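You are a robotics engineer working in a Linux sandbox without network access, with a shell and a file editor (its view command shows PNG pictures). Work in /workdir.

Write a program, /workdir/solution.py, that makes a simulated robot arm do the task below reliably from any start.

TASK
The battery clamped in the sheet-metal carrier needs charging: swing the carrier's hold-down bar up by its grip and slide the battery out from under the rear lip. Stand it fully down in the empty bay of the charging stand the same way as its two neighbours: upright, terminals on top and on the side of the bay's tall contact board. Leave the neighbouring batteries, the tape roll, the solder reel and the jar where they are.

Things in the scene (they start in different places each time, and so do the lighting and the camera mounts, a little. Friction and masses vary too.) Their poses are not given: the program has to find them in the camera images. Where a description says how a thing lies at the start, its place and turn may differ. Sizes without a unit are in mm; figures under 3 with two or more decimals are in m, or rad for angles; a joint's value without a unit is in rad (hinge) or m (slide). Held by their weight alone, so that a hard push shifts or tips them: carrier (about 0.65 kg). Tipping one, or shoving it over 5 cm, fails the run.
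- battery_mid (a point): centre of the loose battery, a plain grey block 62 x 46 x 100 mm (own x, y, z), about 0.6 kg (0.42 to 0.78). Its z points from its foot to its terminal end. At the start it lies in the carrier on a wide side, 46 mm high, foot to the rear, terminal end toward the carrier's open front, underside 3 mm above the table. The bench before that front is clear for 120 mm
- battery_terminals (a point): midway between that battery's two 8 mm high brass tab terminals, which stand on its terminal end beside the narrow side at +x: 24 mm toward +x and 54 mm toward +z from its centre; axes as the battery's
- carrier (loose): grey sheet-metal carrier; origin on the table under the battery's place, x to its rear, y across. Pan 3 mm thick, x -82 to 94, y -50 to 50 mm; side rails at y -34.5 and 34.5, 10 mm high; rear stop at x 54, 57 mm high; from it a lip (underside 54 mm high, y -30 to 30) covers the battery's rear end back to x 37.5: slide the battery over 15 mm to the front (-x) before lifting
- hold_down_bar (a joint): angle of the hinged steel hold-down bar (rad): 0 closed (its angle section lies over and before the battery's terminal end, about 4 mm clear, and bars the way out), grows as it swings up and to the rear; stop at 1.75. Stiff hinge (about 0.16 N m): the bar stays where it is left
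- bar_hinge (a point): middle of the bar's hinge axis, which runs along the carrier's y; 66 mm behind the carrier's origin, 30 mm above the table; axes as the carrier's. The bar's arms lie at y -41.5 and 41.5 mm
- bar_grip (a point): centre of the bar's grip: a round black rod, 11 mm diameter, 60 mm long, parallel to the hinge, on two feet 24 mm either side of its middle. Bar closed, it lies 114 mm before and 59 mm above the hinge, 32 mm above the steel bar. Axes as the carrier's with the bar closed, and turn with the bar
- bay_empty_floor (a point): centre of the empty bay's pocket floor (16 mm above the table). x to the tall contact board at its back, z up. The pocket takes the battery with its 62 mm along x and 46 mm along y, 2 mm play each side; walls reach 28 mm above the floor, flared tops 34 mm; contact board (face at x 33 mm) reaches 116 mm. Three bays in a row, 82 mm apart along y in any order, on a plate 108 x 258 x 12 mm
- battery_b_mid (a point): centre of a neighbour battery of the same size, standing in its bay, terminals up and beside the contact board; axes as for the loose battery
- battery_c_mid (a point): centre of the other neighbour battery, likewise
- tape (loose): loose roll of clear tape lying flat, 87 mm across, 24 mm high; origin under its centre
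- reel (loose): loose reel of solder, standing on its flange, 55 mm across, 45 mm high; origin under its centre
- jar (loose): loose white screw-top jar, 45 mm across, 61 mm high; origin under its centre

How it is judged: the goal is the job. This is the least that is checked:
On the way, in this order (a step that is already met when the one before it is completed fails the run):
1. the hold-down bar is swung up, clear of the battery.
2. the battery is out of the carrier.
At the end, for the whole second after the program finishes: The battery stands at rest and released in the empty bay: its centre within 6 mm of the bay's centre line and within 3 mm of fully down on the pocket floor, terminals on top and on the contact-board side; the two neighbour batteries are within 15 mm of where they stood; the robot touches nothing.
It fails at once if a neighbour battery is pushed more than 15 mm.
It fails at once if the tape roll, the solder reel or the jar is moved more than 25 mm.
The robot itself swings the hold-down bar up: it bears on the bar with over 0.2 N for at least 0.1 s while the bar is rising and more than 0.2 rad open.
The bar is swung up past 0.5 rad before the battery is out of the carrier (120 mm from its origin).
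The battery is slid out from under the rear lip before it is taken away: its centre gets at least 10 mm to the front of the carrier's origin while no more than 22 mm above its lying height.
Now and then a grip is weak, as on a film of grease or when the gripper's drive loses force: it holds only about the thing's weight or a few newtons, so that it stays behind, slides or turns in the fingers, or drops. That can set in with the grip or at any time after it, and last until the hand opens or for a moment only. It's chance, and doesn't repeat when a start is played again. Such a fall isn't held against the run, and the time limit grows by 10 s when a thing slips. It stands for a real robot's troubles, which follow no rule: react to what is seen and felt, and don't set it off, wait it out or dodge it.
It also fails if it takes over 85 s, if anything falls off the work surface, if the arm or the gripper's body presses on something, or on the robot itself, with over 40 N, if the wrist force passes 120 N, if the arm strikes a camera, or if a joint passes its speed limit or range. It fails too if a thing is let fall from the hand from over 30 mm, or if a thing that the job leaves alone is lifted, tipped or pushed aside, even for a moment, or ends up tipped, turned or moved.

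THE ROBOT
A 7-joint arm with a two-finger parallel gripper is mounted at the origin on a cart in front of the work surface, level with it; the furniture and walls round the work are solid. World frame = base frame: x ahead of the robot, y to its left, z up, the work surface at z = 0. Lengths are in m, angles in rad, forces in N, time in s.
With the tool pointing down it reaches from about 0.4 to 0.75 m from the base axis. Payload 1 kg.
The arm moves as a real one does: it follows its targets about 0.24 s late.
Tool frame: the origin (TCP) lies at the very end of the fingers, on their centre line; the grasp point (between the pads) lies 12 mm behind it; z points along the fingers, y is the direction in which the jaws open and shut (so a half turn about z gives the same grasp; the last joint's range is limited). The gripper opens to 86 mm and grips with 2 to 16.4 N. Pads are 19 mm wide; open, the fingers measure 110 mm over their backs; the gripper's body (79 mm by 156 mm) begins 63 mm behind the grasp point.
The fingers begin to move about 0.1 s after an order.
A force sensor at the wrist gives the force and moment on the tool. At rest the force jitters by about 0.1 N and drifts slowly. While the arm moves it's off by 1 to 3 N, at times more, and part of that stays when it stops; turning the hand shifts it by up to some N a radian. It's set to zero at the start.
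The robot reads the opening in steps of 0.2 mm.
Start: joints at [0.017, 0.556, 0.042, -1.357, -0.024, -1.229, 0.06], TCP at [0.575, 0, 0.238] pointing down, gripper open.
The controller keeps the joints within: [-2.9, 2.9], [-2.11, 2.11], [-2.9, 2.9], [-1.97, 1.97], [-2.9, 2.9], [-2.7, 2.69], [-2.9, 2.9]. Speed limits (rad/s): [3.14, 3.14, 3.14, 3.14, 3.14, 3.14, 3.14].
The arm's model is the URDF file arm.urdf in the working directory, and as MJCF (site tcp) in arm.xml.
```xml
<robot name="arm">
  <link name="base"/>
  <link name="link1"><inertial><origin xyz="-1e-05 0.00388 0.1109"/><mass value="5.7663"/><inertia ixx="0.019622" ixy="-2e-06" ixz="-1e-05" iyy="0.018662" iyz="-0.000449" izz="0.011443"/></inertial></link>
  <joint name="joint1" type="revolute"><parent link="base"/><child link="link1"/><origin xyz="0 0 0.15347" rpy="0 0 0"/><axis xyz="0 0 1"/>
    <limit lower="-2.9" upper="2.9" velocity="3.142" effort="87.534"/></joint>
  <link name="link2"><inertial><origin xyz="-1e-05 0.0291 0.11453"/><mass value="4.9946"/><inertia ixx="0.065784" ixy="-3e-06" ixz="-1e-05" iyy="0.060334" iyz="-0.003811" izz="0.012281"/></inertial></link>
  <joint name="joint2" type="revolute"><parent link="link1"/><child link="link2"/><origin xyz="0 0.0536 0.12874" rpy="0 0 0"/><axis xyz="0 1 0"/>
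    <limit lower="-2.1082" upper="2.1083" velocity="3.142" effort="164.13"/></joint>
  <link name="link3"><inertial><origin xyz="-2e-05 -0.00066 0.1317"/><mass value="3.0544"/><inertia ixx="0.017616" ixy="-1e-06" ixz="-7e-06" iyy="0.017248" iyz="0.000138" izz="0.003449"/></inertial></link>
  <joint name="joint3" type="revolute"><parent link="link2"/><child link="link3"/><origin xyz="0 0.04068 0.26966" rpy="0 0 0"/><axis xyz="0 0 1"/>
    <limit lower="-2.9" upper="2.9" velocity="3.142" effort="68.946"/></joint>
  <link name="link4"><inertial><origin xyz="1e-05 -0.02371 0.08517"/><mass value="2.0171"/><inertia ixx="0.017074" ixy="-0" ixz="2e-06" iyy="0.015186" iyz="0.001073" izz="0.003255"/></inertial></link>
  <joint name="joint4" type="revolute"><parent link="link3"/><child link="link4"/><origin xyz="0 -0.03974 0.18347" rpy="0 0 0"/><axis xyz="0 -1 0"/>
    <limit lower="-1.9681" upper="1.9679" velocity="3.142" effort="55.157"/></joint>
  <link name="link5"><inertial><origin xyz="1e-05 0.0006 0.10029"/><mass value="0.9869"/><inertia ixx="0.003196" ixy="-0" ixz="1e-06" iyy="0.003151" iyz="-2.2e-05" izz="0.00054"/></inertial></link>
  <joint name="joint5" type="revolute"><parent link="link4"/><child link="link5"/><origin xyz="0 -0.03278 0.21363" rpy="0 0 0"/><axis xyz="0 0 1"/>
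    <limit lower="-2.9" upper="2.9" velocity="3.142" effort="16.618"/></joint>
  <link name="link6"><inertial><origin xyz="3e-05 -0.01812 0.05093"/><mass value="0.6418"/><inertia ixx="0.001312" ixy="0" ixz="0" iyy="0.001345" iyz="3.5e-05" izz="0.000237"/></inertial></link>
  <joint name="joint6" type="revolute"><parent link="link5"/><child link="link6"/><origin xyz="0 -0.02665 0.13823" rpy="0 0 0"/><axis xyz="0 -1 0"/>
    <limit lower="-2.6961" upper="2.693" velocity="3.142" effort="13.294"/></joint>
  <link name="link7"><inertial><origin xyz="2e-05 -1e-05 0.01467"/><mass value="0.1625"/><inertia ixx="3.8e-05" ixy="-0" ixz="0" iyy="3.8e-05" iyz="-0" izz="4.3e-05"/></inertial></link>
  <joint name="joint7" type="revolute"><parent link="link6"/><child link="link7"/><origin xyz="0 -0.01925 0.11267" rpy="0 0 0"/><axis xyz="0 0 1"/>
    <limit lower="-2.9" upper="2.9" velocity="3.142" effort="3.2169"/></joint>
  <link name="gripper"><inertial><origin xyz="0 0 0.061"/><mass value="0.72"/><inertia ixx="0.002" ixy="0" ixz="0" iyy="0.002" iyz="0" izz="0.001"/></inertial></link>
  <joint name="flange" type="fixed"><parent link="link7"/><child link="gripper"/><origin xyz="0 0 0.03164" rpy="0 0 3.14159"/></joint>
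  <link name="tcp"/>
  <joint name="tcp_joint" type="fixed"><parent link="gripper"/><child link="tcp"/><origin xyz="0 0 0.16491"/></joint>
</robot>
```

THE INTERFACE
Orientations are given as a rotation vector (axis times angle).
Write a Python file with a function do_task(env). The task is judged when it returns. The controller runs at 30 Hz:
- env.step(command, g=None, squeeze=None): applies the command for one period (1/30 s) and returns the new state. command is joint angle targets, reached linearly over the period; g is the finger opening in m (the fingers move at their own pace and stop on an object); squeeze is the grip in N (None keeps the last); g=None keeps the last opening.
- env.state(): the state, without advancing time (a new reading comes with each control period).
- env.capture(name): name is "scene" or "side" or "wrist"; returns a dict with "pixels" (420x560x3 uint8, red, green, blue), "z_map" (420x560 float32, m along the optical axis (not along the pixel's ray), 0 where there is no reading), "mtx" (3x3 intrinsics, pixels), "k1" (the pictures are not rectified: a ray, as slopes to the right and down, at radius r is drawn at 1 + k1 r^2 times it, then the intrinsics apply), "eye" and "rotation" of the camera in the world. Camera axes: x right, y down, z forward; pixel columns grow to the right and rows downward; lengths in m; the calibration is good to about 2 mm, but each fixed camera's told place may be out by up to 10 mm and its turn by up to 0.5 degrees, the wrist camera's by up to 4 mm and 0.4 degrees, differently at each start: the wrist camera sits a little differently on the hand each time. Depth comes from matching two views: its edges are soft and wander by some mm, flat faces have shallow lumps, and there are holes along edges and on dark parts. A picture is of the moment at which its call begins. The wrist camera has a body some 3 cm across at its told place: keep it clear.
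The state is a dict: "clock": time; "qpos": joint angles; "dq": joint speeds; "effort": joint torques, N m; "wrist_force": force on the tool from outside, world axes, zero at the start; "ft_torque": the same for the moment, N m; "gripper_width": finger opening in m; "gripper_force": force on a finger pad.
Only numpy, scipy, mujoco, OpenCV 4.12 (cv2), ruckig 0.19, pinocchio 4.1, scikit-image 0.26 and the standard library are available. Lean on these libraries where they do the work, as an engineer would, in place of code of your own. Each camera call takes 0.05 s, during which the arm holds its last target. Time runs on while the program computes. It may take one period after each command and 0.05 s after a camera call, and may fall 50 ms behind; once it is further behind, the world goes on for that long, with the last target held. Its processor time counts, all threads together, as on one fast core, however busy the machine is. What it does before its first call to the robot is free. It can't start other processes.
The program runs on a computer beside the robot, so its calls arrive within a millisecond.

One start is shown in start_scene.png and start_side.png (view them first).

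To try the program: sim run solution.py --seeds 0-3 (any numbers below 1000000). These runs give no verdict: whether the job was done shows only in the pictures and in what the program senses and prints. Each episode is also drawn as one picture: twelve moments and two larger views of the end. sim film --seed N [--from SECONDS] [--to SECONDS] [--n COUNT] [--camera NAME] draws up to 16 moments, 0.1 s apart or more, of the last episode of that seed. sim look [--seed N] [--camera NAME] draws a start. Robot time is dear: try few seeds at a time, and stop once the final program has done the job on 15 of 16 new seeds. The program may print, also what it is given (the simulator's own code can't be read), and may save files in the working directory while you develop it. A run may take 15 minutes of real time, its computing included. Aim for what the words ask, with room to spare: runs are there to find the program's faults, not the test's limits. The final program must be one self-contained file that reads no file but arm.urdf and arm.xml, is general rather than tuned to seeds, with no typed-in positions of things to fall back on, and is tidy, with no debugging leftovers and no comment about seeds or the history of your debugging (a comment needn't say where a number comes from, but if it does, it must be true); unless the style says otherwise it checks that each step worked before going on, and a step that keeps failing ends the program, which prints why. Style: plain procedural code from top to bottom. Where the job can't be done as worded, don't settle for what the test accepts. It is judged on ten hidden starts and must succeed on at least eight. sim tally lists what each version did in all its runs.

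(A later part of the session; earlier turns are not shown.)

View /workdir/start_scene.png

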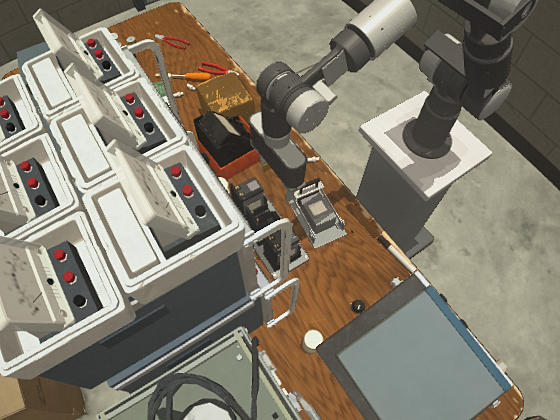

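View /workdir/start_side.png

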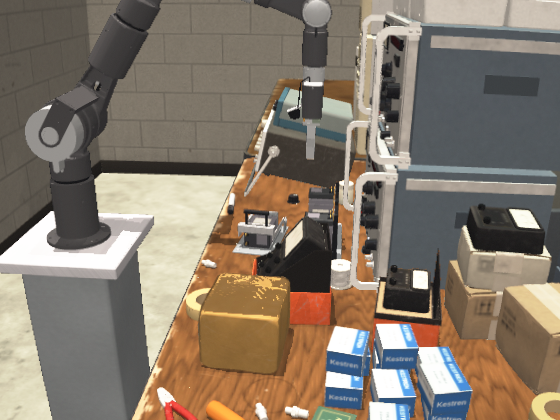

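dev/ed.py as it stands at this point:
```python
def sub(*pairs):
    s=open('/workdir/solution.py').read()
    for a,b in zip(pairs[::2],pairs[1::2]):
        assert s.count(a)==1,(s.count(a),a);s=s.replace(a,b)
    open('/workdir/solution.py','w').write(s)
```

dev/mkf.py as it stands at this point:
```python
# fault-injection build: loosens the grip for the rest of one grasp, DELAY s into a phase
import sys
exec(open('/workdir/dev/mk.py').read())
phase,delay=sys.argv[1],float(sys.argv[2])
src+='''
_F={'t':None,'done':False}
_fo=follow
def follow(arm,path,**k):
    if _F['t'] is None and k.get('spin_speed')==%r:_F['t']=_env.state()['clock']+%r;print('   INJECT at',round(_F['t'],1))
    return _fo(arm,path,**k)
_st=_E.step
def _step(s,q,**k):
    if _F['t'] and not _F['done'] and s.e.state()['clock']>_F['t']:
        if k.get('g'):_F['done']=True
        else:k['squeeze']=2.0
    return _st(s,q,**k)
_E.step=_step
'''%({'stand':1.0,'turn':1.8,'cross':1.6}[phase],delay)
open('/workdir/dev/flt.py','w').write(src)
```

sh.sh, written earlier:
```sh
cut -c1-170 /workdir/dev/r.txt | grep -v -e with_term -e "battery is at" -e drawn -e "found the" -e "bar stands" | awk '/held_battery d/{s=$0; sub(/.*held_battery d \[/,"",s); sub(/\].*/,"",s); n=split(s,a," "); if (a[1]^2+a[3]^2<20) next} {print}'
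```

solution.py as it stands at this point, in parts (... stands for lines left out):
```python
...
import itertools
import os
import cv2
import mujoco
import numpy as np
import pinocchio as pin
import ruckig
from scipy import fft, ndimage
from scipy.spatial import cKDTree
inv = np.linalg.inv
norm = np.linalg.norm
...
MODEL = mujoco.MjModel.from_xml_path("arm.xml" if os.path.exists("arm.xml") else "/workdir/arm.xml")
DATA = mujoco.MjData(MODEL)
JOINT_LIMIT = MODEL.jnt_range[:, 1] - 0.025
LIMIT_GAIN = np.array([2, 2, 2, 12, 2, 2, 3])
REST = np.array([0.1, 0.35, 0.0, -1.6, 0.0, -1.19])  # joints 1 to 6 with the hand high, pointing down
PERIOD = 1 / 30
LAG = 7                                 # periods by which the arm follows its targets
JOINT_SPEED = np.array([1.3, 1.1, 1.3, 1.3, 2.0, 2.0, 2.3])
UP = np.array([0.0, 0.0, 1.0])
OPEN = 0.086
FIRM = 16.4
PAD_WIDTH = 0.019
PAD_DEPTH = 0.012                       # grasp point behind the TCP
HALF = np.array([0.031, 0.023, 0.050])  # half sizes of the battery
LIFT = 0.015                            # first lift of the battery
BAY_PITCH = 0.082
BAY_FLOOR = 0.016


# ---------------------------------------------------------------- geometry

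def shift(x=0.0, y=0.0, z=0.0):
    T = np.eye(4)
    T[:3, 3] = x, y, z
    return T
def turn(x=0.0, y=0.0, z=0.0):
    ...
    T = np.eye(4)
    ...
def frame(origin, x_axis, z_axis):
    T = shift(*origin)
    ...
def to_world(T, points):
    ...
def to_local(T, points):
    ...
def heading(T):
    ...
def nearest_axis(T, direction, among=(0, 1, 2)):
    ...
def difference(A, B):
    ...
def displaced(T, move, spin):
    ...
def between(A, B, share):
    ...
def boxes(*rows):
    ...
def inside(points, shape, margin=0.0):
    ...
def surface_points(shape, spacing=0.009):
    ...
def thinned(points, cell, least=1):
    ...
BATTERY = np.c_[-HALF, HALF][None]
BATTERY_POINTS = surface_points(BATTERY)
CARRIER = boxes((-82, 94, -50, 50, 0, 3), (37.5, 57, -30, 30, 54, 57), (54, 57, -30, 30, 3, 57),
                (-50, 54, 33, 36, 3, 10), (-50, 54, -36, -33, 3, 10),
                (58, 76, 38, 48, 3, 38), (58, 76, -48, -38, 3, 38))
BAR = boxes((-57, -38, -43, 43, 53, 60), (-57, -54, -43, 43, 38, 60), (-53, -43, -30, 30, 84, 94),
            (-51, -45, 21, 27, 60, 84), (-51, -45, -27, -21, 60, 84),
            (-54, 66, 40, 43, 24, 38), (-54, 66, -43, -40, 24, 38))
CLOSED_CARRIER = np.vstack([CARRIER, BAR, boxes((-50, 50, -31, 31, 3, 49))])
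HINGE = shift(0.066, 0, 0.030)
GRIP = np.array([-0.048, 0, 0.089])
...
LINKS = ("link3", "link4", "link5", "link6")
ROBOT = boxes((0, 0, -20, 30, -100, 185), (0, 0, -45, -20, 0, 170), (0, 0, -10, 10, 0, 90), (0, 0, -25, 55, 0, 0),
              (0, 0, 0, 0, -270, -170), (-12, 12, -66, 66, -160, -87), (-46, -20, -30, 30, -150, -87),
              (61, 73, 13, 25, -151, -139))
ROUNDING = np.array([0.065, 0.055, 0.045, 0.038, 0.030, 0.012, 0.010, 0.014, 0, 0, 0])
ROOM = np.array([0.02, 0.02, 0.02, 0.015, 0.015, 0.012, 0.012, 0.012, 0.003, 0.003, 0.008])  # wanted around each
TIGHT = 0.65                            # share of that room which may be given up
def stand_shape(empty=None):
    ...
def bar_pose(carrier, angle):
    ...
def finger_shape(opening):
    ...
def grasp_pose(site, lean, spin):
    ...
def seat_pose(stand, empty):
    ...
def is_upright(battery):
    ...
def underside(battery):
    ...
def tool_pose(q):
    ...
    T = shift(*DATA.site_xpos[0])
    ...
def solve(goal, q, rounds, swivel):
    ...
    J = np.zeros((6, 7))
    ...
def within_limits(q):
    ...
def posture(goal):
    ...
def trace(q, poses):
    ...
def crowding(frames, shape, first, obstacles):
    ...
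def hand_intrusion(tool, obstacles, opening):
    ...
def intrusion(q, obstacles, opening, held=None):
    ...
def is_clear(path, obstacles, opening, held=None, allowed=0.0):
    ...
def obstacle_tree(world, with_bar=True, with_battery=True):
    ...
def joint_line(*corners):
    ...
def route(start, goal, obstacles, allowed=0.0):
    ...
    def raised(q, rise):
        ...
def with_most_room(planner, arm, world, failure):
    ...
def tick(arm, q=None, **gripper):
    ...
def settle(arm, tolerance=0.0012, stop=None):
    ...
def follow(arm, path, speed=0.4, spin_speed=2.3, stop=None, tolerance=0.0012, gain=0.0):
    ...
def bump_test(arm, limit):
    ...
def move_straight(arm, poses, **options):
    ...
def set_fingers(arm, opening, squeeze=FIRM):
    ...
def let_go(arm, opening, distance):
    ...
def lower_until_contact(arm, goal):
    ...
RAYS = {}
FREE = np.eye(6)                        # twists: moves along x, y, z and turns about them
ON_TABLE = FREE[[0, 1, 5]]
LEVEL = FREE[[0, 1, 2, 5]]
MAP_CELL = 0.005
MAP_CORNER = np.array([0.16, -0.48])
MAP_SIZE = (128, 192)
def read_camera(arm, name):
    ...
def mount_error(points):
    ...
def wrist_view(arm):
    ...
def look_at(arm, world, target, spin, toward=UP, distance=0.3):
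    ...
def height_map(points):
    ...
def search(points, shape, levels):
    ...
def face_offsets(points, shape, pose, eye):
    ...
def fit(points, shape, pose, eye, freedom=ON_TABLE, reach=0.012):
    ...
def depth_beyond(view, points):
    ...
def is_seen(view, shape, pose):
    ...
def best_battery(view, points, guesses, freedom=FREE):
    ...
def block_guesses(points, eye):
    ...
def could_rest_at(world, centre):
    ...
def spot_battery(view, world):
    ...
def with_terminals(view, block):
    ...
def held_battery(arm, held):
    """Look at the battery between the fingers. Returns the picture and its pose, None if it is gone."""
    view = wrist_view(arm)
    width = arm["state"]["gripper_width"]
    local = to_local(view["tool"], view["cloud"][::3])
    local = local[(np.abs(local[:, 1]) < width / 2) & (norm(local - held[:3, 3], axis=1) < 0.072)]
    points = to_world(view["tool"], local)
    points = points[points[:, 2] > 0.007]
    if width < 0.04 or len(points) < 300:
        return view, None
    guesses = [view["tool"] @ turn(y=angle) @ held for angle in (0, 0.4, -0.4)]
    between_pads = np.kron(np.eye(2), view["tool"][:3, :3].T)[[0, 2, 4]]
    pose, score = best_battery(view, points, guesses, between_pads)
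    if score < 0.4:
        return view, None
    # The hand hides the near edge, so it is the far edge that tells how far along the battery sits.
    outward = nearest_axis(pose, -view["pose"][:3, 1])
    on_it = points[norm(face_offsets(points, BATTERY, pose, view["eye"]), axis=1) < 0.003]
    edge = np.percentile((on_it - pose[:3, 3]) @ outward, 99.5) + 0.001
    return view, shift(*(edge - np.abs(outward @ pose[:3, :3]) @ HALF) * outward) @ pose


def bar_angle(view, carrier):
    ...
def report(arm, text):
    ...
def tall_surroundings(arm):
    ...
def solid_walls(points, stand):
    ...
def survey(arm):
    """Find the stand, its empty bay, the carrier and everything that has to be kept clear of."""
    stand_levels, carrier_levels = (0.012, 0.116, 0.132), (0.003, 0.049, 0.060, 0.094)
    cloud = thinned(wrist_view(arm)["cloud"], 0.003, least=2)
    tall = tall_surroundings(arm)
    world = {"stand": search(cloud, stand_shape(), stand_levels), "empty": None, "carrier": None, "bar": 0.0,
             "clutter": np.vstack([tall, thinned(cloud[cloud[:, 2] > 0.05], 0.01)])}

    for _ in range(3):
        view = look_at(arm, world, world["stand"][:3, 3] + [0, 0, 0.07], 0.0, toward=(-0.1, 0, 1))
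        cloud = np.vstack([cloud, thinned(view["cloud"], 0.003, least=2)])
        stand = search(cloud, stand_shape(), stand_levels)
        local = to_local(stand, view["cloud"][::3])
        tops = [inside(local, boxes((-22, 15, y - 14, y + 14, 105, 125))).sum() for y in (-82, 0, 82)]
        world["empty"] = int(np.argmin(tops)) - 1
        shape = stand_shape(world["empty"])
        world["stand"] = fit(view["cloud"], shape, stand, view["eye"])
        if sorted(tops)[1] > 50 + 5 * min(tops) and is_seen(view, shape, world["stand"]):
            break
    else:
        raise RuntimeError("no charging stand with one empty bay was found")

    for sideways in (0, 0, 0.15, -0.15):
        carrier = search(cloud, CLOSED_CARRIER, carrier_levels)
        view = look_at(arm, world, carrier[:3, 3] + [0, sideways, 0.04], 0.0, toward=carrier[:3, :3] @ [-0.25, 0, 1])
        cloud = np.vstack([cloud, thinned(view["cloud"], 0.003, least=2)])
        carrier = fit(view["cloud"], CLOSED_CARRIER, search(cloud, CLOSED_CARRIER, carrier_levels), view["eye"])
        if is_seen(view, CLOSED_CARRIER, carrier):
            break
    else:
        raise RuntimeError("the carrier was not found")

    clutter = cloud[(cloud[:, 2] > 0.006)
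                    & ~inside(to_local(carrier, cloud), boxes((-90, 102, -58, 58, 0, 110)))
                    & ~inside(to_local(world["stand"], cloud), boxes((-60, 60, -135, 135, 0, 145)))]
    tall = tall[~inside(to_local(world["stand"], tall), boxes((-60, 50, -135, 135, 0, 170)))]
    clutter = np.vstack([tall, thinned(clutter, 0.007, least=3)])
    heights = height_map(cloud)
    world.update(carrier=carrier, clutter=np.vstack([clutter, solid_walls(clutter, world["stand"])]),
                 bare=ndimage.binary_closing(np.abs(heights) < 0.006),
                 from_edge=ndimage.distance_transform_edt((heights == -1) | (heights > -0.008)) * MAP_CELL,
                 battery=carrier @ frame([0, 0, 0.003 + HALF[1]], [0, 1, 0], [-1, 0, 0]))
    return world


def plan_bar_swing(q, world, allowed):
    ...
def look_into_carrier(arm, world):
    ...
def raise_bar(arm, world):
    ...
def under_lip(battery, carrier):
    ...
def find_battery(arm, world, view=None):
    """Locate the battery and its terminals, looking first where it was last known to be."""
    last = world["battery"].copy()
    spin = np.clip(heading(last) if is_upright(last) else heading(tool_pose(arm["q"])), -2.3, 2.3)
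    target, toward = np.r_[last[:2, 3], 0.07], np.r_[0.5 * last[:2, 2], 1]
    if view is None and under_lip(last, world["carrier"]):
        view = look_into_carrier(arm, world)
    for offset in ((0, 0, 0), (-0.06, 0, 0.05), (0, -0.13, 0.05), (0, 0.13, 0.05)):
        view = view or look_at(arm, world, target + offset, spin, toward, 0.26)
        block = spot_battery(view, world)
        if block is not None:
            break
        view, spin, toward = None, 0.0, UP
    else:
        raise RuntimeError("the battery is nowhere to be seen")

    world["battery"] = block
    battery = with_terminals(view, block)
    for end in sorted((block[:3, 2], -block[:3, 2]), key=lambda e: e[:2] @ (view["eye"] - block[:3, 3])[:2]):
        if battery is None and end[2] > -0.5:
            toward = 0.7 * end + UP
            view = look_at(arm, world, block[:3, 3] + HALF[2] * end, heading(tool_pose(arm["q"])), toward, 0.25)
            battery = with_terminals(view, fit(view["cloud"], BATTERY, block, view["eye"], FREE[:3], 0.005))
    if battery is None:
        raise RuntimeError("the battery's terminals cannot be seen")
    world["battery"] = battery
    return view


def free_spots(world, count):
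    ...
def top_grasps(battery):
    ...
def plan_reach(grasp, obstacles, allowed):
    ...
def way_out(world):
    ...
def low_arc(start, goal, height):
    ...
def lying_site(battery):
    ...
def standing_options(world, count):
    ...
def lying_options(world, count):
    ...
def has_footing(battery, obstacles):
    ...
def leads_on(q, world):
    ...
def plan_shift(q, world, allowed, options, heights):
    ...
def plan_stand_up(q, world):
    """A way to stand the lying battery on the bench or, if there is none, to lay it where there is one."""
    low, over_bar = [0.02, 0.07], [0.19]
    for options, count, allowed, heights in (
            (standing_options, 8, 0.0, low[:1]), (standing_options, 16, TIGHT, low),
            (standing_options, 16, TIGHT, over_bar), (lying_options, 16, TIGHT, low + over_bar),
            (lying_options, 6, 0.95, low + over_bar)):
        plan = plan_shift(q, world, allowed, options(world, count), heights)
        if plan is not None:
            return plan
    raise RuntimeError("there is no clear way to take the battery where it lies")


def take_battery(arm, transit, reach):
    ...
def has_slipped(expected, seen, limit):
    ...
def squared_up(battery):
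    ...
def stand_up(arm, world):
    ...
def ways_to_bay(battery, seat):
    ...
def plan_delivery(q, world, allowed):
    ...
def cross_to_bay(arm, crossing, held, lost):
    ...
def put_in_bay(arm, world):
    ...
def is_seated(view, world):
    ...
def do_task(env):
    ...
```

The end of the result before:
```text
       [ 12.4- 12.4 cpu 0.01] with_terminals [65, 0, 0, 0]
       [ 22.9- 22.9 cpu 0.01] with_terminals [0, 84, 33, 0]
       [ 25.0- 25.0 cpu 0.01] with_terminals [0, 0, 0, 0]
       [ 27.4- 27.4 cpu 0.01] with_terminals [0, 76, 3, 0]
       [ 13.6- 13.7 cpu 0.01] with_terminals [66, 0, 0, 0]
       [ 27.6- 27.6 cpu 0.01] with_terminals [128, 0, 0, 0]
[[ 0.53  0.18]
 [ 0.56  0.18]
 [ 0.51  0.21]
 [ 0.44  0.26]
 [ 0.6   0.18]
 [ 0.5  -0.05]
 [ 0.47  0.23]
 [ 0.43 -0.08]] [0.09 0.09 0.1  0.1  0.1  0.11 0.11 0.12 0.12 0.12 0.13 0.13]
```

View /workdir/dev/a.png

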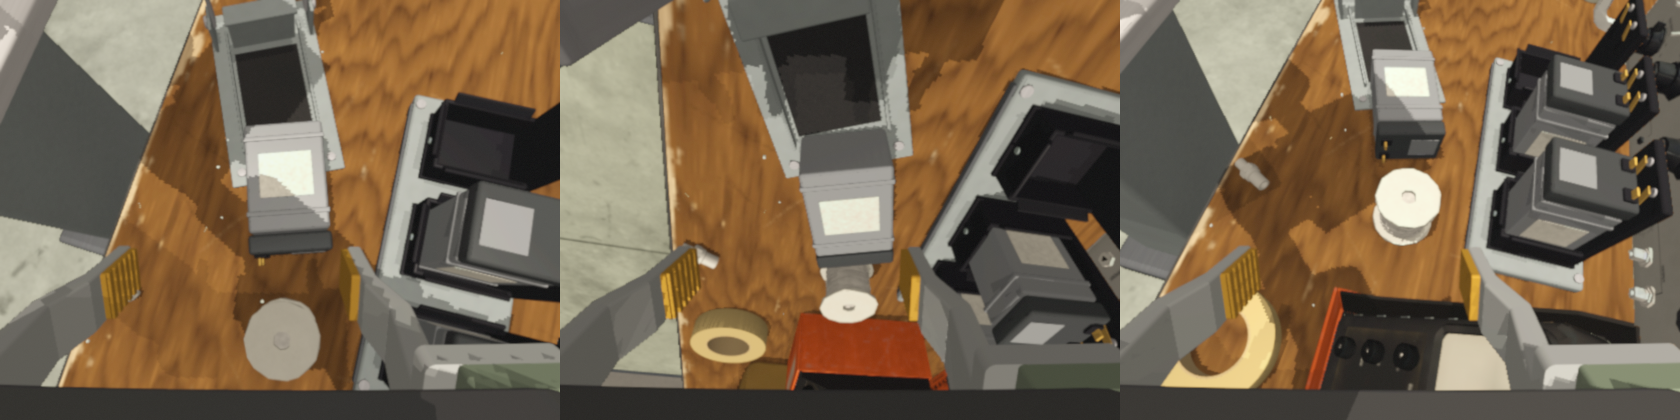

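```bash
cd /workdir/dev; python3 - <<'E'
from ed import sub
sub('ndimage.distance_transform_edt((heights == -1) | (heights > -0.008))','ndimage.distance_transform_edt(np.maximum.accumulate(heights > -0.008))',
'key=lambda e: e[:2] @ (view["eye"] - block[:3, 3])[:2])','key=lambda e: -e @ last[:3, 2])',
'''    target, toward = np.r_[last[:2, 3], 0.07], np.r_[0.5 * last[:2, 2], 1]
''','''    target = np.r_[last[:2, 3], 0.07]
    toward = UP if is_upright(last) else np.r_[0.6 * last[:2, 2] / norm(last[:2, 2]), 1]
''',
'''            (standing_options, 8, 0.0, low[:1]), (standing_options, 16, TIGHT, low),
            (standing_options, 16, TIGHT, over_bar), (lying_options, 16, TIGHT, low + over_bar),
            (lying_options, 6, 0.95, low + over_bar)):''','''            (standing_options, 3, 0.0, low[:1]), (standing_options, 10, 0.2, low[:1]),
            (standing_options, 16, TIGHT, low), (standing_options, 16, TIGHT, over_bar),
            (lying_options, 16, TIGHT, low + over_bar), (lying_options, 6, 0.95, low + over_bar)):''')
E
sed -n '/^# -* steps of the job/,$p' ../solution.py; awk 'length>120{print FILENAME": "FNR": "length}' ../solution.py; wc -l ../solution.py
```

```text
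# ---------------------------------------------------------------- steps of the job

def report(arm, text):
    print(f"{arm['env'].state()['clock']:5.1f} s  {text}")


def tall_surroundings(arm):
    """What the fixed cameras see above the level of the work, without the robot itself."""
    views = [read_camera(arm, name) for name in ("scene", "side")]
    points = np.vstack([view["points"][view["valid"]] for view in views])
    points = thinned(points[inside(points, boxes((250, 800, -600, 650, 145, 700)))], 0.012, least=4)
    tip = tool_pose(arm["q"])[:3, 3]
    shoulder, elbow, wrist = (DATA.body(name).xpos for name in ("link2", "link4", "link6"))
    for a, b, radius in ((shoulder, elbow, 0.19), (elbow, wrist, 0.11), (wrist, tip, 0.115)):
        points = points[cKDTree(np.linspace(a, b, 30)).query(points)[0] > radius]
    return points


def solid_walls(points, stand):
    """Columns of points that close the sides of tall things, which the cameras see only in part.

    Whatever is tall behind the stand reaches out of the pictures and is taken to go all the way up.
    """
    points = points[points[:, 2] > 0.085]
    points[points[:, 0] > stand[0, 3] + 0.05, 2] = 0.55
    tops = ndimage.grey_closing(height_map(points), 7)
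    rim = (tops > 0) & ~ndimage.binary_erosion(tops > 0, border_value=1)
    columns = [(*(MAP_CORNER + (cell + 0.5) * MAP_CELL), z)
               for cell, top in zip(np.argwhere(rim), tops[rim]) for z in np.arange(top, 0.01, -0.015)]
    return thinned(np.reshape(columns, (-1, 3)), 0.012)


def survey(arm):
    """Find the stand, its empty bay, the carrier and everything that has to be kept clear of."""
    stand_levels, carrier_levels = (0.012, 0.116, 0.132), (0.003, 0.049, 0.060, 0.094)
    cloud = thinned(wrist_view(arm)["cloud"], 0.003, least=2)
    tall = tall_surroundings(arm)
    world = {"stand": search(cloud, stand_shape(), stand_levels), "empty": None, "carrier": None, "bar": 0.0,
             "clutter": np.vstack([tall, thinned(cloud[cloud[:, 2] > 0.05], 0.01)])}

    for _ in range(3):
        view = look_at(arm, world, world["stand"][:3, 3] + [0, 0, 0.07], 0.0, toward=(-0.1, 0, 1))
        cloud = np.vstack([cloud, thinned(view["cloud"], 0.003, least=2)])
        stand = search(cloud, stand_shape(), stand_levels)
        local = to_local(stand, view["cloud"][::3])
        tops = [inside(local, boxes((-22, 15, y - 14, y + 14, 105, 125))).sum() for y in (-82, 0, 82)]
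        world["empty"] = int(np.argmin(tops)) - 1
        shape = stand_shape(world["empty"])
        world["stand"] = fit(view["cloud"], shape, stand, view["eye"])
        if sorted(tops)[1] > 50 + 5 * min(tops) and is_seen(view, shape, world["stand"]):
            break
    else:
        raise RuntimeError("no charging stand with one empty bay was found")

    for sideways in (0, 0, 0.15, -0.15):
        carrier = search(cloud, CLOSED_CARRIER, carrier_levels)
        view = look_at(arm, world, carrier[:3, 3] + [0, sideways, 0.04], 0.0, toward=carrier[:3, :3] @ [-0.25, 0, 1])
        cloud = np.vstack([cloud, thinned(view["cloud"], 0.003, least=2)])
        carrier = fit(view["cloud"], CLOSED_CARRIER, search(cloud, CLOSED_CARRIER, carrier_levels), view["eye"])
        if is_seen(view, CLOSED_CARRIER, carrier):
            break
    else:
        raise RuntimeError("the carrier was not found")

    clutter = cloud[(cloud[:, 2] > 0.006)
                    & ~inside(to_local(carrier, cloud), boxes((-90, 102, -58, 58, 0, 110)))
                    & ~inside(to_local(world["stand"], cloud), boxes((-60, 60, -135, 135, 0, 145)))]
    tall = tall[~inside(to_local(world["stand"], tall), boxes((-60, 50, -135, 135, 0, 170)))]
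    clutter = np.vstack([tall, thinned(clutter, 0.007, least=3)])
    heights = height_map(cloud)
    world.update(carrier=carrier, clutter=np.vstack([clutter, solid_walls(clutter, world["stand"])]),
                 bare=ndimage.binary_closing(np.abs(heights) < 0.006),
                 from_edge=ndimage.distance_transform_edt(np.maximum.accumulate(heights > -0.008)) * MAP_CELL,
                 battery=carrier @ frame([0, 0, 0.003 + HALF[1]], [0, 1, 0], [-1, 0, 0]))
    return world


def plan_bar_swing(q, world, allowed):
    """Paths to above the grip, onto it and as far round the hinge as there is room, and that angle.

    The hand leans with the bar, so that the steel under the grip does not meet the fingers.
    """
    obstacles, others = obstacle_tree(world), obstacle_tree(world, with_bar=False)
    carrier = world["carrier"]
    spin = -np.pi / 2 * np.sign(heading(carrier))
    ends = ((1.62, 0.45), (1.62, 0.2), (1.45, 0.0), (1.3, -0.15), (1.15, -0.3), (1.0, -0.4))
    for (end, last), first in itertools.product(ends, (-0.5, -0.3, -0.1, 0.05)):
        poses = []
        for angle in np.linspace(world["bar"], end, 33):
            grip = to_world(bar_pose(np.eye(4), angle), GRIP)
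            poses.append(grasp_pose(carrier @ shift(*grip), np.interp(angle, [0, end], [first, last]), spin))
        above = posture(poses[0] @ shift(z=-0.04))
        reach = None if above is None else trace(above, poses[:1])
        swing = None if reach is None else trace(reach[-1], poses[1:])
        if is_clear(swing, others, 0.03, allowed=allowed):
            transit = route(q, above, obstacles, allowed)
            if transit is not None and hand_intrusion(poses[-1] @ shift(z=-0.045), others, OPEN) <= allowed:
                return transit, reach, swing, end
    return None


def look_into_carrier(arm, world):
    """View the carrier from its open front and bring its pose and the bar's angle up to date."""
    carrier = world["carrier"]
    view = look_at(arm, world, to_world(carrier, np.array([0.02, 0, 0.068])), heading(carrier),
                   toward=carrier[:3, :3] @ [-0.65, 0, 1])
    world["bar"] = bar_angle(view, carrier)
    shape = np.vstack([CARRIER, CLOSED_CARRIER[-1:]])
    points = view["cloud"][::3]
    points = points[~inside(to_local(bar_pose(carrier, world["bar"]), points), BAR, 0.005)]
    world["carrier"] = fit(points, shape, carrier, view["eye"])
    return view


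def raise_bar(arm, world):
    """Swing the bar up by its grip. Returns the picture that shows it standing."""
    for _ in range(3):
        transit, reach, swing, end = with_most_room(plan_bar_swing, arm, world, "the bar's grip is out of reach")
        tick(arm, g=0.034)
        follow(arm, transit, tolerance=0.005)
        follow(arm, reach, speed=0.12)
        if 0.007 < set_fingers(arm, 0.0, squeeze=2.0) < 0.016:
            follow(arm, swing, speed=0.07, tolerance=0.004, gain=0.09, stop=bump_test(arm, 15))
            world["bar"] = end
        let_go(arm, 0.025, 0.045)
        view = look_into_carrier(arm, world)
        report(arm, f"the bar stands at {world['bar']:.2f} rad")
        if world["bar"] > 0.85 * end:
            return view
    raise RuntimeError("the hold-down bar would not swing up")


def under_lip(battery, carrier):
    """Whether the battery lies so deep in the carrier that it has to be slid out before it is lifted."""
    x, y, z = to_local(carrier, battery[:3, 3])
    return -0.025 < x < 0.02 and abs(y) < 0.015 and z < 0.04


def find_battery(arm, world, view=None):
    """Locate the battery and its terminals, looking first where it was last known to be."""
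    last = world["battery"].copy()
    spin = np.clip(heading(last) if is_upright(last) else heading(tool_pose(arm["q"])), -2.3, 2.3)
    target = np.r_[last[:2, 3], 0.07]
    toward = UP if is_upright(last) else np.r_[0.6 * last[:2, 2] / norm(last[:2, 2]), 1]
    if view is None and under_lip(last, world["carrier"]):
        view = look_into_carrier(arm, world)
    for offset in ((0, 0, 0), (-0.06, 0, 0.05), (0, -0.13, 0.05), (0, 0.13, 0.05)):
        view = view or look_at(arm, world, target + offset, spin, toward, 0.26)
        block = spot_battery(view, world)
        if block is not None:
            break
        view, spin, toward = None, 0.0, UP
    else:
        raise RuntimeError("the battery is nowhere to be seen")

    world["battery"] = block
    battery = with_terminals(view, block)
    for end in sorted((block[:3, 2], -block[:3, 2]), key=lambda e: -e @ last[:3, 2]):
        if battery is None and end[2] > -0.5:
            toward = 0.7 * end + UP
            view = look_at(arm, world, block[:3, 3] + HALF[2] * end, heading(tool_pose(arm["q"])), toward, 0.25)
            battery = with_terminals(view, fit(view["cloud"], BATTERY, block, view["eye"], FREE[:3], 0.005))
    if battery is None:
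        raise RuntimeError("the battery's terminals cannot be seen")
    world["battery"] = battery
    return view


def free_spots(world, count):
    """Places on the bare bench to put the battery down: roomy, near and away from the edge, the best first."""
    cells = (np.moveaxis(np.indices(MAP_SIZE), 0, -1) + 0.5) * MAP_CELL + MAP_CORNER
    from_carrier = to_local(world["carrier"], np.dstack([cells, np.zeros(MAP_SIZE)]))
    room = ndimage.distance_transform_edt(world["bare"] & ~inside(from_carrier, CARRIER[:1], 0.002)) * MAP_CELL
    cost = norm(cells - world["battery"][:2, 3], axis=-1) - 2.5 * np.minimum(room, 0.08)
    cost -= 1.5 * np.minimum(world["from_edge"], 0.11)
    cost[(room < 0.045) | (norm(from_carrier, axis=-1) < 0.13)] = np.inf
    spots = []
    while len(spots) < count and np.isfinite(cost.min()):
        spots.append(cells[np.unravel_index(cost.argmin(), MAP_SIZE)])
        cost[norm(cells - spots[-1], axis=-1) < 0.035] = np.inf
    return spots


def top_grasps(battery):
    """Tool poses on a standing battery's wide sides, leaning away from the terminals."""
    return [grasp_pose(battery @ shift(z=0.014), lean, spin)
            for spin in (0, np.pi) for lean in (-0.26, -0.42, -0.12, 0.0)]


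def plan_reach(grasp, obstacles, allowed):
    """Clear straight path of the open hand onto a grasp, or None."""
    if hand_intrusion(grasp, obstacles, 0.078) > allowed:
        return None
    q = posture(grasp)
    for away in (grasp @ shift(z=-0.07), shift(z=0.06) @ grasp):
        path = None if q is None else trace(q, [away])
        if is_clear(path, obstacles, 0.078, allowed=allowed):
            return path[::-1]
    return None


def way_out(world):
    """Battery poses that free it where it lies: out from under the carrier's lip if need be, then up."""
    battery, carrier = world["battery"], world["carrier"]
    poses = []
    if under_lip(battery, carrier):
        slide = -0.03 - to_local(carrier, battery[:3, 3])[0]
        eased = shift(z=0.0025) @ battery  # off the pan, so that the carrier is not dragged along
        battery = shift(*slide * carrier[:3, 0]) @ eased
        poses = [eased, battery]
    return poses + [shift(z=0.018) @ battery]


def low_arc(start, goal, height):
    """Battery poses from start to just above the goal that keep its lowest corner at about the given height."""
    poses = [between(start, goal, share) for share in np.linspace(0, 1, 13)]
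    return [shift(z=max(height, underside(start)) - underside(pose)) @ pose for pose in poses] + [shift(z=0.02) @ goal]


def lying_site(battery):
    """Frame at a lying battery's centre with x toward its foot and z up."""
    return frame(battery[:3, 3], -battery[:3, 2], nearest_axis(battery, UP, (0, 1)))


def standing_options(world, count):
    """(cost, lean, spin, goal) ways to take the lying battery with a slanted hand and stand it up."""
    site = lying_site(world["battery"])
    options = []
    for (rank, spot), twist in itertools.product(enumerate(free_spots(world, count)), np.arange(-6, 7) * 0.3):
        goal = squared_up(shift(*spot) @ turn(z=heading(site) + twist) @ turn(y=np.pi / 2) @ inv(site) @ world["battery"])
        cost = 0.3 * rank + 0.3 * abs(twist) + 0.4 * abs(heading(goal))
        options += [(cost + 2 * abs(lean + 0.79) + 0.1 * spin, lean, spin, goal)
                    for lean in (-0.79, -0.93, -0.62, -0.48, -0.36) for spin in (0, np.pi)]
    return options


def lying_options(world, count):
    """Likewise, ways to lay it down elsewhere, crosswise to the arm so that a slanted hand can reach it."""
    site = lying_site(world["battery"])
    options = []
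    for (rank, spot), yaw in itertools.product(enumerate(free_spots(world, count)), (1.6, 2.0, 2.4, -1.2, -1.6, -2.0)):
        goal = squared_up(shift(*spot) @ turn(z=yaw) @ inv(site) @ world["battery"])
        options += [(0.3 * rank + abs(lean) - np.cos(yaw - heading(site)), lean, spin, goal)
                    for lean in (-0.6, -0.25, -0.12, 0, 0.3, 0.6) for spin in (0, np.pi)]
    return options


def has_footing(battery, obstacles):
    """Whether nothing stands on or over the patch of bench that the battery would take."""
    outline = to_world(battery, BATTERY_POINTS)[:, :2]
    near = obstacles.data[norm(obstacles.data[:, :2] - battery[:2, 3], axis=1) < 0.08, :2]
    return (cKDTree(outline).query(near)[0] > 0.012).all()


def leads_on(q, world):
    """Whether the next move can be planned from where the battery would be put down."""
    if is_upright(world["battery"]):
        return plan_delivery(q, world, TIGHT) is not None
    return plan_shift(q, world, TIGHT, standing_options(world, 3), [0.02]) is not None


def plan_shift(q, world, allowed, options, heights):
    """The cheapest workable one of the ways to move the lying battery at one of the heights, or None."""
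    battery, site, exits = world["battery"], lying_site(world["battery"]), way_out(world)
    obstacles, others = obstacle_tree(world), obstacle_tree(world, with_battery=False)
    starts, usable = {}, {}
    for _, lean, spin, goal in sorted(options, key=lambda option: option[0]):
        if (lean, spin) not in starts:
            hold = inv(battery) @ grasp_pose(site @ shift(-0.001, 0, 0.005), lean, spin)
            reach = plan_reach(battery @ hold, others, allowed)
            lift = None if reach is None else trace(reach[-1], [pose @ hold for pose in exits])
            clear = is_clear(lift, others, 0.066, allowed=allowed)
            starts[lean, spin] = route(q, reach[0], obstacles, allowed) if clear else None, reach, lift, hold
        transit, reach, lift, hold = starts[lean, spin]
        if transit is None:
            continue
        if id(goal) not in usable:
            usable[id(goal)] = has_footing(goal, others)
        if not usable[id(goal)] or plan_reach(goal @ hold, others, allowed) is None:
            continue
        for height in heights:
            carry = trace(lift[-1], [pose @ hold for pose in low_arc(exits[-1], goal, height)])
            leave = None if carry is None else trace(carry[-1], [goal @ hold, goal @ hold @ shift(z=-0.07)])
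            if is_clear(leave, others, OPEN, allowed=allowed) and is_clear(carry[2:], others, 0.066, inv(hold), allowed):
                if leads_on(leave[-1], {**world, "battery": goal}):
                    return transit, reach, exits, carry, goal
                usable[id(goal)] = False
                break
    return None


def plan_stand_up(q, world):
    """A way to stand the lying battery on the bench or, if there is none, to lay it where there is one."""
    low, over_bar = [0.02, 0.07], [0.19]
    for options, count, allowed, heights in (
            (standing_options, 3, 0.0, low[:1]), (standing_options, 10, 0.2, low[:1]),
            (standing_options, 16, TIGHT, low), (standing_options, 16, TIGHT, over_bar),
            (lying_options, 16, TIGHT, low + over_bar), (lying_options, 6, 0.95, low + over_bar)):
        plan = plan_shift(q, world, allowed, options(world, count), heights)
        if plan is not None:
            return plan
    raise RuntimeError("there is no clear way to take the battery where it lies")


def take_battery(arm, transit, reach):
    """Close the fingers on the battery. Returns a test for having lost it, or None if they missed."""
    tick(arm, g=0.078)
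    follow(arm, transit, tolerance=0.005)
    if not follow(arm, reach, speed=0.13, stop=bump_test(arm, 12)):
        return None
    width = set_fingers(arm, 0.0)
    if np.abs(width - 2 * HALF[:2]).min() > 0.005:
        return None
    return lambda state: state["gripper_width"] < width - 0.006


def has_slipped(expected, seen, limit):
    if seen is None:
        return True
    move, spin = difference(expected, seen)
    return norm(move) > limit or norm(spin) > 0.2


def squared_up(battery):
    """The battery turned the least way that puts one of its faces flat on the table."""
    up = nearest_axis(battery, UP)
    axis = np.cross(up, UP)
    flat = displaced(battery, np.zeros(3), axis / (norm(axis) + 1e-9) * np.arccos(min(up[2], 1)))
    return shift(z=-underside(flat)) @ flat


def stand_up(arm, world):
    """Take the lying battery, out of the carrier if it is there, and put it down on the bench."""
    transit, reach, exits, carry, goal = plan_stand_up(arm["q"], world)
    grasp = tool_pose(reach[-1])
    held = inv(grasp) @ world["battery"]
    lost = take_battery(arm, transit, reach)
    if lost is None:
        report(arm, "the fingers missed the battery")
        return let_go(arm, OPEN, 0.065)

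    for pose in exits:
        move_straight(arm, [pose @ inv(held)], speed=0.07, stop=lost, tolerance=0.0015)
        if under_lip(pose, world["carrier"]):
            continue  # the lip hides the edge by which a slip is told
        view, battery = held_battery(arm, held)
        if has_slipped(view["tool"] @ held, battery, 0.011):
            report(arm, "the battery stayed behind")
            lower_until_contact(arm, shift(z=grasp[2, 3] - tool_pose(arm["q"])[2, 3]) @ tool_pose(arm["q"]))
            return let_go(arm, OPEN, 0.065)

    follow(arm, np.vstack([arm["q"], carry[1:]]), speed=0.15, spin_speed=1.0, stop=lost, tolerance=0.002)
    view, battery = held_battery(arm, held)
    world["battery"] = view["tool"] @ held
    if battery is None:
        report(arm, "the battery slipped on its way to the bench")
    else:
        held = inv(view["tool"]) @ battery
        goal = squared_up(battery)
    if not lost(arm["state"]):
        others = obstacle_tree(world, with_battery=False)
        if not is_clear(trace(arm["q"], [goal @ inv(held)]), others, 0.066, allowed=0.95):
            goal = shift(z=-underside(view["tool"] @ held)) @ view["tool"] @ held
        if norm(difference(view["tool"] @ held, goal)[1]) > 0.06 or underside(view["tool"] @ held) > 0.03:
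            move_straight(arm, [shift(z=0.012) @ goal @ inv(held)], speed=0.06, spin_speed=0.8, stop=bump_test(arm, 12))
        lower_until_contact(arm, shift(z=0.001) @ goal @ inv(held))
        world["battery"] = goal
    return let_go(arm, OPEN, 0.07)


def ways_to_bay(battery, seat):
    """Ways of the battery to just above the bay, lowest first, each as poses for rising and for crossing.

    Where there is room it is turned while still low over the bench, where a fall does no harm.
    """
    hover = seat @ shift(-0.008, 0, 0.046)
    twist = (heading(battery) - heading(seat) + np.pi) % (2 * np.pi) - np.pi
    x, y, z = to_local(seat, battery[:3, 3])
    for rise, turn_low, (front, bend), angle in itertools.product(
            (0.046, 0.061, 0.126, 0.17), (True, False), ((-0.008, 0), (-0.045, 0), (-0.075, 0), (-0.075, 1)),
            (twist, twist - 2 * np.pi * np.sign(twist))):
        if turn_low:
            rising = [shift(x, y, z + LIFT) @ turn(z=angle * share) for share in (0.7, 0.35, 0)] + [shift(x, y, rise)]
        else:
            rising = [shift(x, y, rise) @ turn(z=angle)]
        crossing = [shift(front + (x - front) * share * (1 - bend), y * share, rise)
                    @ turn(z=0 if turn_low else angle * share ** 1.3) for share in (0.75, 0.5, 0)]
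        yield [seat @ pose for pose in rising], [seat @ pose for pose in crossing] + [hover @ shift(z=rise - 0.046), hover]


def plan_delivery(q, world, allowed):
    """A grasp on the standing battery and a clear way for it to just above the empty bay."""
    battery = world["battery"]
    obstacles, others = obstacle_tree(world), obstacle_tree(world, with_battery=False)
    seat = seat_pose(world["stand"], world["empty"])
    for grasp in top_grasps(battery):
        hold = inv(battery) @ grasp
        fits_bay = hand_intrusion(seat @ hold, others, 0.066) <= allowed and posture(seat @ hold) is not None
        reach = plan_reach(grasp, others, allowed) if fits_bay else None
        lift = None if reach is None else trace(reach[-1], [shift(z=LIFT) @ grasp])
        transit = None if lift is None else route(q, reach[0], obstacles, allowed)
        if transit is None:
            continue
        for rising, crossing in ways_to_bay(battery, seat):
            poses = [pose @ hold for pose in rising + crossing]
            if all(hand_intrusion(pose, others, 0.05) <= allowed for pose in poses):
                path = trace(lift[-1], poses)
                if path is not None and is_clear(path[5:], others, 0.05, inv(hold), allowed):
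                    return transit, reach, rising, crossing
    return None


def cross_to_bay(arm, crossing, held, lost):
    """Carry the battery through the poses. If it bumps into something, see how it hangs and go on.

    Returns the last picture and the battery's pose in the tool frame.
    """
    for _ in range(3):
        rest = arm["state"]["wrist_force"]
        spin = norm(difference(tool_pose(arm["q"]) @ held, crossing[-1])[1])
        path = trace(arm["q"], [pose @ inv(held) for pose in crossing])
        arrived = path is not None and follow(
            arm, path, speed=0.16, spin_speed=1.6,
            stop=lambda s: lost(s) or norm((s["wrist_force"] - rest)[:2]) > 7 + 3 * spin)
        if not arrived:
            settle(arm, 0.003)
        view, battery = held_battery(arm, held)
        if path is not None:
            crossing = [tool_pose(q) @ held for q in path[max(0, norm(path - arm["state"]["qpos"], axis=1).argmin() - 2):]]
        if battery is not None:
            held = inv(view["tool"]) @ battery
        if arrived or lost(arm["state"]):
            return view, held
    raise RuntimeError("the battery keeps bumping into something on its way to the bay")


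def put_in_bay(arm, world):
    """Take the standing battery from above, carry it over the empty bay and lower it in."""
    transit, reach, rising, crossing = with_most_room(plan_delivery, arm, world, "there is no clear way to the bay")
    start = world["battery"]
    held = inv(tool_pose(reach[-1])) @ start
    lost = take_battery(arm, transit, reach)
    if lost is None:
        report(arm, "the fingers missed the battery")
        return let_go(arm, 0.078, 0.065)

    for poses in ([shift(z=LIFT) @ start], rising):
        move_straight(arm, [pose @ inv(held) for pose in poses], speed=0.12, spin_speed=1.8, stop=lost, tolerance=0.004)
        view, battery = held_battery(arm, held)
        if has_slipped(view["tool"] @ held, battery, 0.008):
            report(arm, "the battery slipped as it was lifted")
            if not lost(arm["state"]):
                hanging = view["tool"] @ held if battery is None else battery
                lower_until_contact(arm, shift(z=min(0, start[2, 3] - hanging[2, 3])) @ view["tool"])
            return let_go(arm, 0.078, 0.065)

    view, held = cross_to_bay(arm, crossing, held, lost)
    for _ in range(3):
        world["battery"] = view["tool"] @ held
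        if lost(arm["state"]):
            report(arm, "the battery slipped out on its way to the bay")
            break
        # The stand and the battery come from one picture, so errors of camera and arm cancel.
        points = view["cloud"][::3]
        points = points[~inside(to_local(world["battery"], points), BATTERY, 0.009)]
        stand = fit(points, stand_shape(world["empty"]), world["stand"], view["eye"], LEVEL, 0.006)
        seat = seat_pose(stand, world["empty"])
        move_straight(arm, [seat @ shift(-0.0015, 0, 0.04) @ inv(held)], speed=0.06, spin_speed=0.6)
        lower_until_contact(arm, seat @ shift(-0.001, 0, -0.001) @ inv(held))
        world["battery"] = seat
        view, battery = held_battery(arm, held)
        if battery is not None:
            held = inv(view["tool"]) @ battery
        proud = (view["tool"] @ held)[2, 3] - seat[2, 3]
        if proud < 0.008:
            break
        report(arm, f"the battery caught {proud * 1000:.0f} mm above the floor")
        view, held = cross_to_bay(arm, [shift(z=0.046 - proud) @ view["tool"] @ held, crossing[-1]], held, lost)
    else:
        raise RuntimeError("the battery keeps catching on the bay")
    return let_go(arm, 0.066, 0.07)


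def is_seated(view, world):
    stand = fit(view["cloud"], stand_shape(), world["stand"], view["eye"], LEVEL, 0.006)
    move, spin = difference(seat_pose(stand, world["empty"]), world["battery"])
    return norm(move[:2]) < 0.005 and abs(move[2]) < 0.0025 and norm(spin) < 0.15


def do_task(env):
    state = env.state()
    arm = {"env": env, "state": state, "q": np.array(state["qpos"])}
    try:
        world = survey(arm)
        report(arm, "found the carrier and the empty bay")
        find_battery(arm, world, raise_bar(arm, world))
        for _ in range(7):
            if is_upright(world["battery"]):
                put_in_bay(arm, world)
            else:
                stand_up(arm, world)
            view = find_battery(arm, world)
            report(arm, f"the battery is at {world['battery'][:3, 3].round(3)}")
            if is_seated(view, world):
                return report(arm, "done: the battery stands in the bay")
        raise RuntimeError("the battery is still not in the bay after seven grasps")
    except RuntimeError as reason:
        return report(arm, f"stopped: {reason}")
../solution.py: 909: 122
../solution.py: 963: 121
../solution.py: 1067: 123
../solution.py: 1108: 123
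1187 ../solution.py
```

```bash
cd /workdir/dev; python3 - <<'E'
from ed import sub
import re
sub('''    between_pads =''','''    guesses += [shift(z=-sunk) @ view["tool"] @ held for sunk in (0.018, 0.036)]
    between_pads =''',
'''    if battery is None:
        report(arm, "the battery slipped on its way to the bench")
    else:
''','''    if has_slipped(world["battery"], battery, 0.011):
        report(arm, "the battery slipped on its way to the bench")
    if battery is not None:
''',
'''        goal = squared_up(shift(*spot) @ turn(z=heading(site) + twist) @ turn(y=np.pi / 2) @ inv(site) @ world["battery"])
''','''        tipped = shift(*spot) @ turn(z=heading(site) + twist) @ turn(y=np.pi / 2)
        goal = squared_up(tipped @ inv(site) @ world["battery"])
''',
'''            if is_clear(leave, others, OPEN, allowed=allowed) and is_clear(carry[2:], others, 0.066, inv(hold), allowed):''',
'''            if (is_clear(leave, others, OPEN, allowed=allowed)
                    and is_clear(carry[2:], others, 0.066, inv(hold), allowed)):''',
'''        yield [seat @ pose for pose in rising], [seat @ pose for pose in crossing] + [hover @ shift(z=rise - 0.046), hover]''',
'''        crossing += [shift(hover_x, 0, rise), shift(hover_x, 0, hover_z)]
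        yield [seat @ pose for pose in rising], [seat @ pose for pose in crossing]''',
'    hover = seat @ shift(-0.008, 0, 0.046)\n','    hover_x, hover_z = HOVER\n',
'(0.046, 0.061, 0.126, 0.17), (True, False), ((-0.008, 0)','(hover_z, 0.061, 0.126, 0.17), (True, False), ((hover_x, 0)',
'shift(z=0.046 - proud)','shift(z=HOVER[1] - proud)',
'BAY_FLOOR = 0.016\n','BAY_FLOOR = 0.016\nHOVER = (-0.008, 0.046)                 # x and z from its seat at which the battery waits over the bay\n',
'''            crossing = [tool_pose(q) @ held for q in path[max(0, norm(path - arm["state"]["qpos"], axis=1).argmin() - 2):]]''',
'''            reached = norm(path - arm["state"]["qpos"], axis=1).argmin()
            crossing = [tool_pose(q) @ held for q in path[max(0, reached - 2):]]''',
'where a fall does no harm','where a fall does least harm')
s=open('../solution.py').read()
s=s.replace('0.078','WIDE');s=re.sub(r'(others|arm), 0\.066',r'\1, NARROW',s)
s=s.replace('OPEN = 0.086\n','OPEN, WIDE, NARROW = 0.086, 0.078, 0.066  # finger openings\n');open('../solution.py','w').write(s)
E
cd ..; grep -n "WIDE\|NARROW" solution.py | cut -c1-110; : > dev/r.txt; for a in "cross 1.65 45" "cross 1.6 13" "stand 1.5 47"; do set -- $a; python3 dev/mkf.py $1 $2; sim run dev/flt.py --seeds $3 >> dev/r.txt; done; sh dev/sh.sh; grep drawn dev/r.txt
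```

```text
35:OPEN, WIDE, NARROW = 0.086, 0.078, 0.066  # finger openings
873:    if hand_intrusion(grasp, obstacles, WIDE) > allowed:
878:        if is_clear(path, obstacles, WIDE, allowed=allowed):
954:            clear = is_clear(lift, others, NARROW, allowed=allowed)
967:                    and is_clear(carry[2:], others, NARROW, inv(hold), allowed)):
990:    tick(arm, g=WIDE)
1045:        if not is_clear(trace(arm["q"], [goal @ inv(held)]), others, NARROW, allowed=0.95):
1082:        fits_bay = hand_intrusion(seat @ hold, others, NARROW) <= allowed and posture(seat @ hold) is not
1130:        return let_go(arm, WIDE, 0.065)
1140:            return let_go(arm, WIDE, 0.065)
1166:    return let_go(arm, NARROW, 0.07)
seed 45: ran (54.38 s, 0.86 s of it while the program computed)
  peaks (forces smoothed over 0.04 s; joint_speed as a share of its limit): {'wrist_N': 6.66, 'joint_speed': 0.73}
  printed:
       [  0.0-  2.9 cpu 0.52] survey stand [616.3  43.    0. ] h-2 zz1.000 empty 0 carrier [447.2 -17.6   0. ] h101 zz1.000
       [  2.9-  2.9 cpu 0.02] with_most_room 1.62
       [ 10.0- 12.4 cpu 0.11] look_into_carrier [444.8 -16.6   0. ] h102 zz1.000
       [ 12.4- 12.5 cpu 0.04] spot_battery [444.  -16.8  26.1] h12 zz-0.000
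       [ 12.5- 12.8 cpu 0.27] plan_stand_up goal [ 467.5 -157.5   50. ] h157 zz1.000 lean 45
       [ 18.1- 18.1 cpu 0.04] held_battery d [-4.7 -0.   0.2] rot [ 0.  -0.3 -0. ] w 61.9 gf 16.4 F [-1.9  1.4  2.2]
       [ 19.2- 19.3 cpu 0.05] held_battery d [-4.8 -0.   0.1] rot [ 0.  -0.3 -0. ] w 61.9 gf 16.4 F [-1.9 -0.1 -4.4]
       [ 21.9- 21.9 cpu 0.04] held_battery d [-7.1 -0.   1.2] rot [ 0. -1.  0.] w 61.9 gf 16.4 F [-1.2  1.2 -7.3]
       [ 21.9- 24.3 cpu 0.04] lower_until_contact F [-1.8  2.9  1.6] dz 0.7
       [ 27.6- 27.6 cpu 0.03] spot_battery [ 464.5 -161.4   50.3] h157 zz1.000
       [ 27.7- 27.8 cpu 0.06] with_most_room top 0.112 n4
       INJECT at 35.8
       [ 36.5- 36.5 cpu 0.03] held_battery NONE
     36.5 s  the battery slipped out on its way to the bay
       [ 39.0- 39.0 cpu 0.04] spot_battery [532.   43.8  56.1] h1 zz0.969
       [ 39.1- 39.1 cpu 0.05] with_most_room top 0.112 n4
       [ 47.5- 49.4 cpu 0.02] lower_until_contact F [-3.3 -0.8 -3.6] dz 1.2
       [ 53.0- 53.0 cpu 0.03] spot_battery [616.1  41.4  66.2] h-1 zz1.000
     53.1 s  done: the battery stands in the bay
    log 828570
1 run
seed 13: ran (43.39 s, 0.88 s of it while the program computed)
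  peaks (forces smoothed over 0.04 s; joint_speed as a share of its limit): {'wrist_N': 6.82, 'joint_speed': 0.73}
  printed:
       [  0.0-  3.0 cpu 0.52] survey stand [595.5 108.    0. ] h-5 zz1.000 empty 1 carrier [454.  65.   0.] h82 zz1.000
       [  3.0-  3.0 cpu 0.05] with_most_room 1.62
       [ 10.3- 12.8 cpu 0.11] look_into_carrier [449.9  63.5   0. ] h81 zz1.000
       [ 12.8- 12.8 cpu 0.03] spot_battery [449.2  63.6  25.1] h171 zz0.000
       [ 12.8- 13.0 cpu 0.23] plan_stand_up goal [ 487.5 -107.5   50. ] h-154 zz1.000 lean 45
       [ 21.6- 23.6 cpu 0.03] lower_until_contact F [1.8 0.8 3.5] dz 1.4
       [ 28.3- 28.3 cpu 0.03] spot_battery [ 489.5 -106.9   50.3] h26 zz1.000
       [ 28.3- 28.5 cpu 0.19] with_most_room top 0.192 n4
       INJECT at 37.0
       [ 38.2- 38.3 cpu 0.02] held_battery NONE
     38.3 s  the battery slipped out on its way to the bay
       [ 40.9- 40.9 cpu 0.04] spot_battery [608.1 267.7  48.3] h-25 zz0.613
     42.0 s  stopped: the battery's terminals cannot be seen
    log 851571
1 run
seed 47: ran (56.21 s, 1.51 s of it while the program computed)
  peaks (forces smoothed over 0.04 s; joint_speed as a share of its limit): {'wrist_N': 16.86, 'joint_speed': 0.73}
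  printed:
       [  0.0-  3.2 cpu 0.56] survey stand [591.  111.7   0. ] h4 zz1.000 empty -1 carrier [458.8  70.4   0. ] h91 zz1.000
       [  3.2-  3.2 cpu 0.05] with_most_room 1.62
       [ 10.7- 13.1 cpu 0.10] look_into_carrier [456.3  70.6   0. ] h89 zz1.000
       [ 13.1- 13.1 cpu 0.04] spot_battery [455.8  70.4  23.7] h179 zz-0.004
       [ 13.2- 13.3 cpu 0.13] plan_stand_up goal [482.5 -92.5  50. ] h-164 zz1.000 lean 45
       INJECT at 21.1
       [ 22.0- 22.1 cpu 0.04] held_battery d [30.  -0.  11.9] rot [ 0.  70.3  0. ] w 61.9 gf 2.0 F [ 1.6  0.8 -4.1]
     22.1 s  the battery slipped on its way to the bench
       [ 23.4- 24.4 cpu 0.02] lower_until_contact F [-3.8  5.8 12.8] dz 9.4
       [ 28.0- 28.0 cpu 0.03] spot_battery [477.2 -74.8  20.9] h-162 zz0.004
       [ 28.1- 28.9 cpu 0.95] plan_stand_up goal [417.5 -72.5  50. ] h-162 zz1.000 lean 35
       [ 35.7- 37.3 cpu 0.03] lower_until_contact F [0.7 5.8 4.6] dz 3.1
       [ 41.9- 41.9 cpu 0.03] spot_battery [419.3 -70.4  50. ] h19 zz1.000
       [ 42.0- 42.0 cpu 0.05] with_most_room top 0.112 n1
       [ 50.2- 52.4 cpu 0.04] lower_until_contact F [-3.1  0.3  3.7] dz 1.2
       [ 54.8- 54.8 cpu 0.03] spot_battery [596.6  30.8  65.9] h4 zz1.000
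     54.9 s  done: the battery stands in the bay
    log 847186
1 run
seed 45 drawn, picture: /workdir/pics/film_37_45.png
seed 13 drawn, picture: /workdir/pics/film_38_13.png
seed 47 drawn, picture: /workdir/pics/film_39_47.png
```

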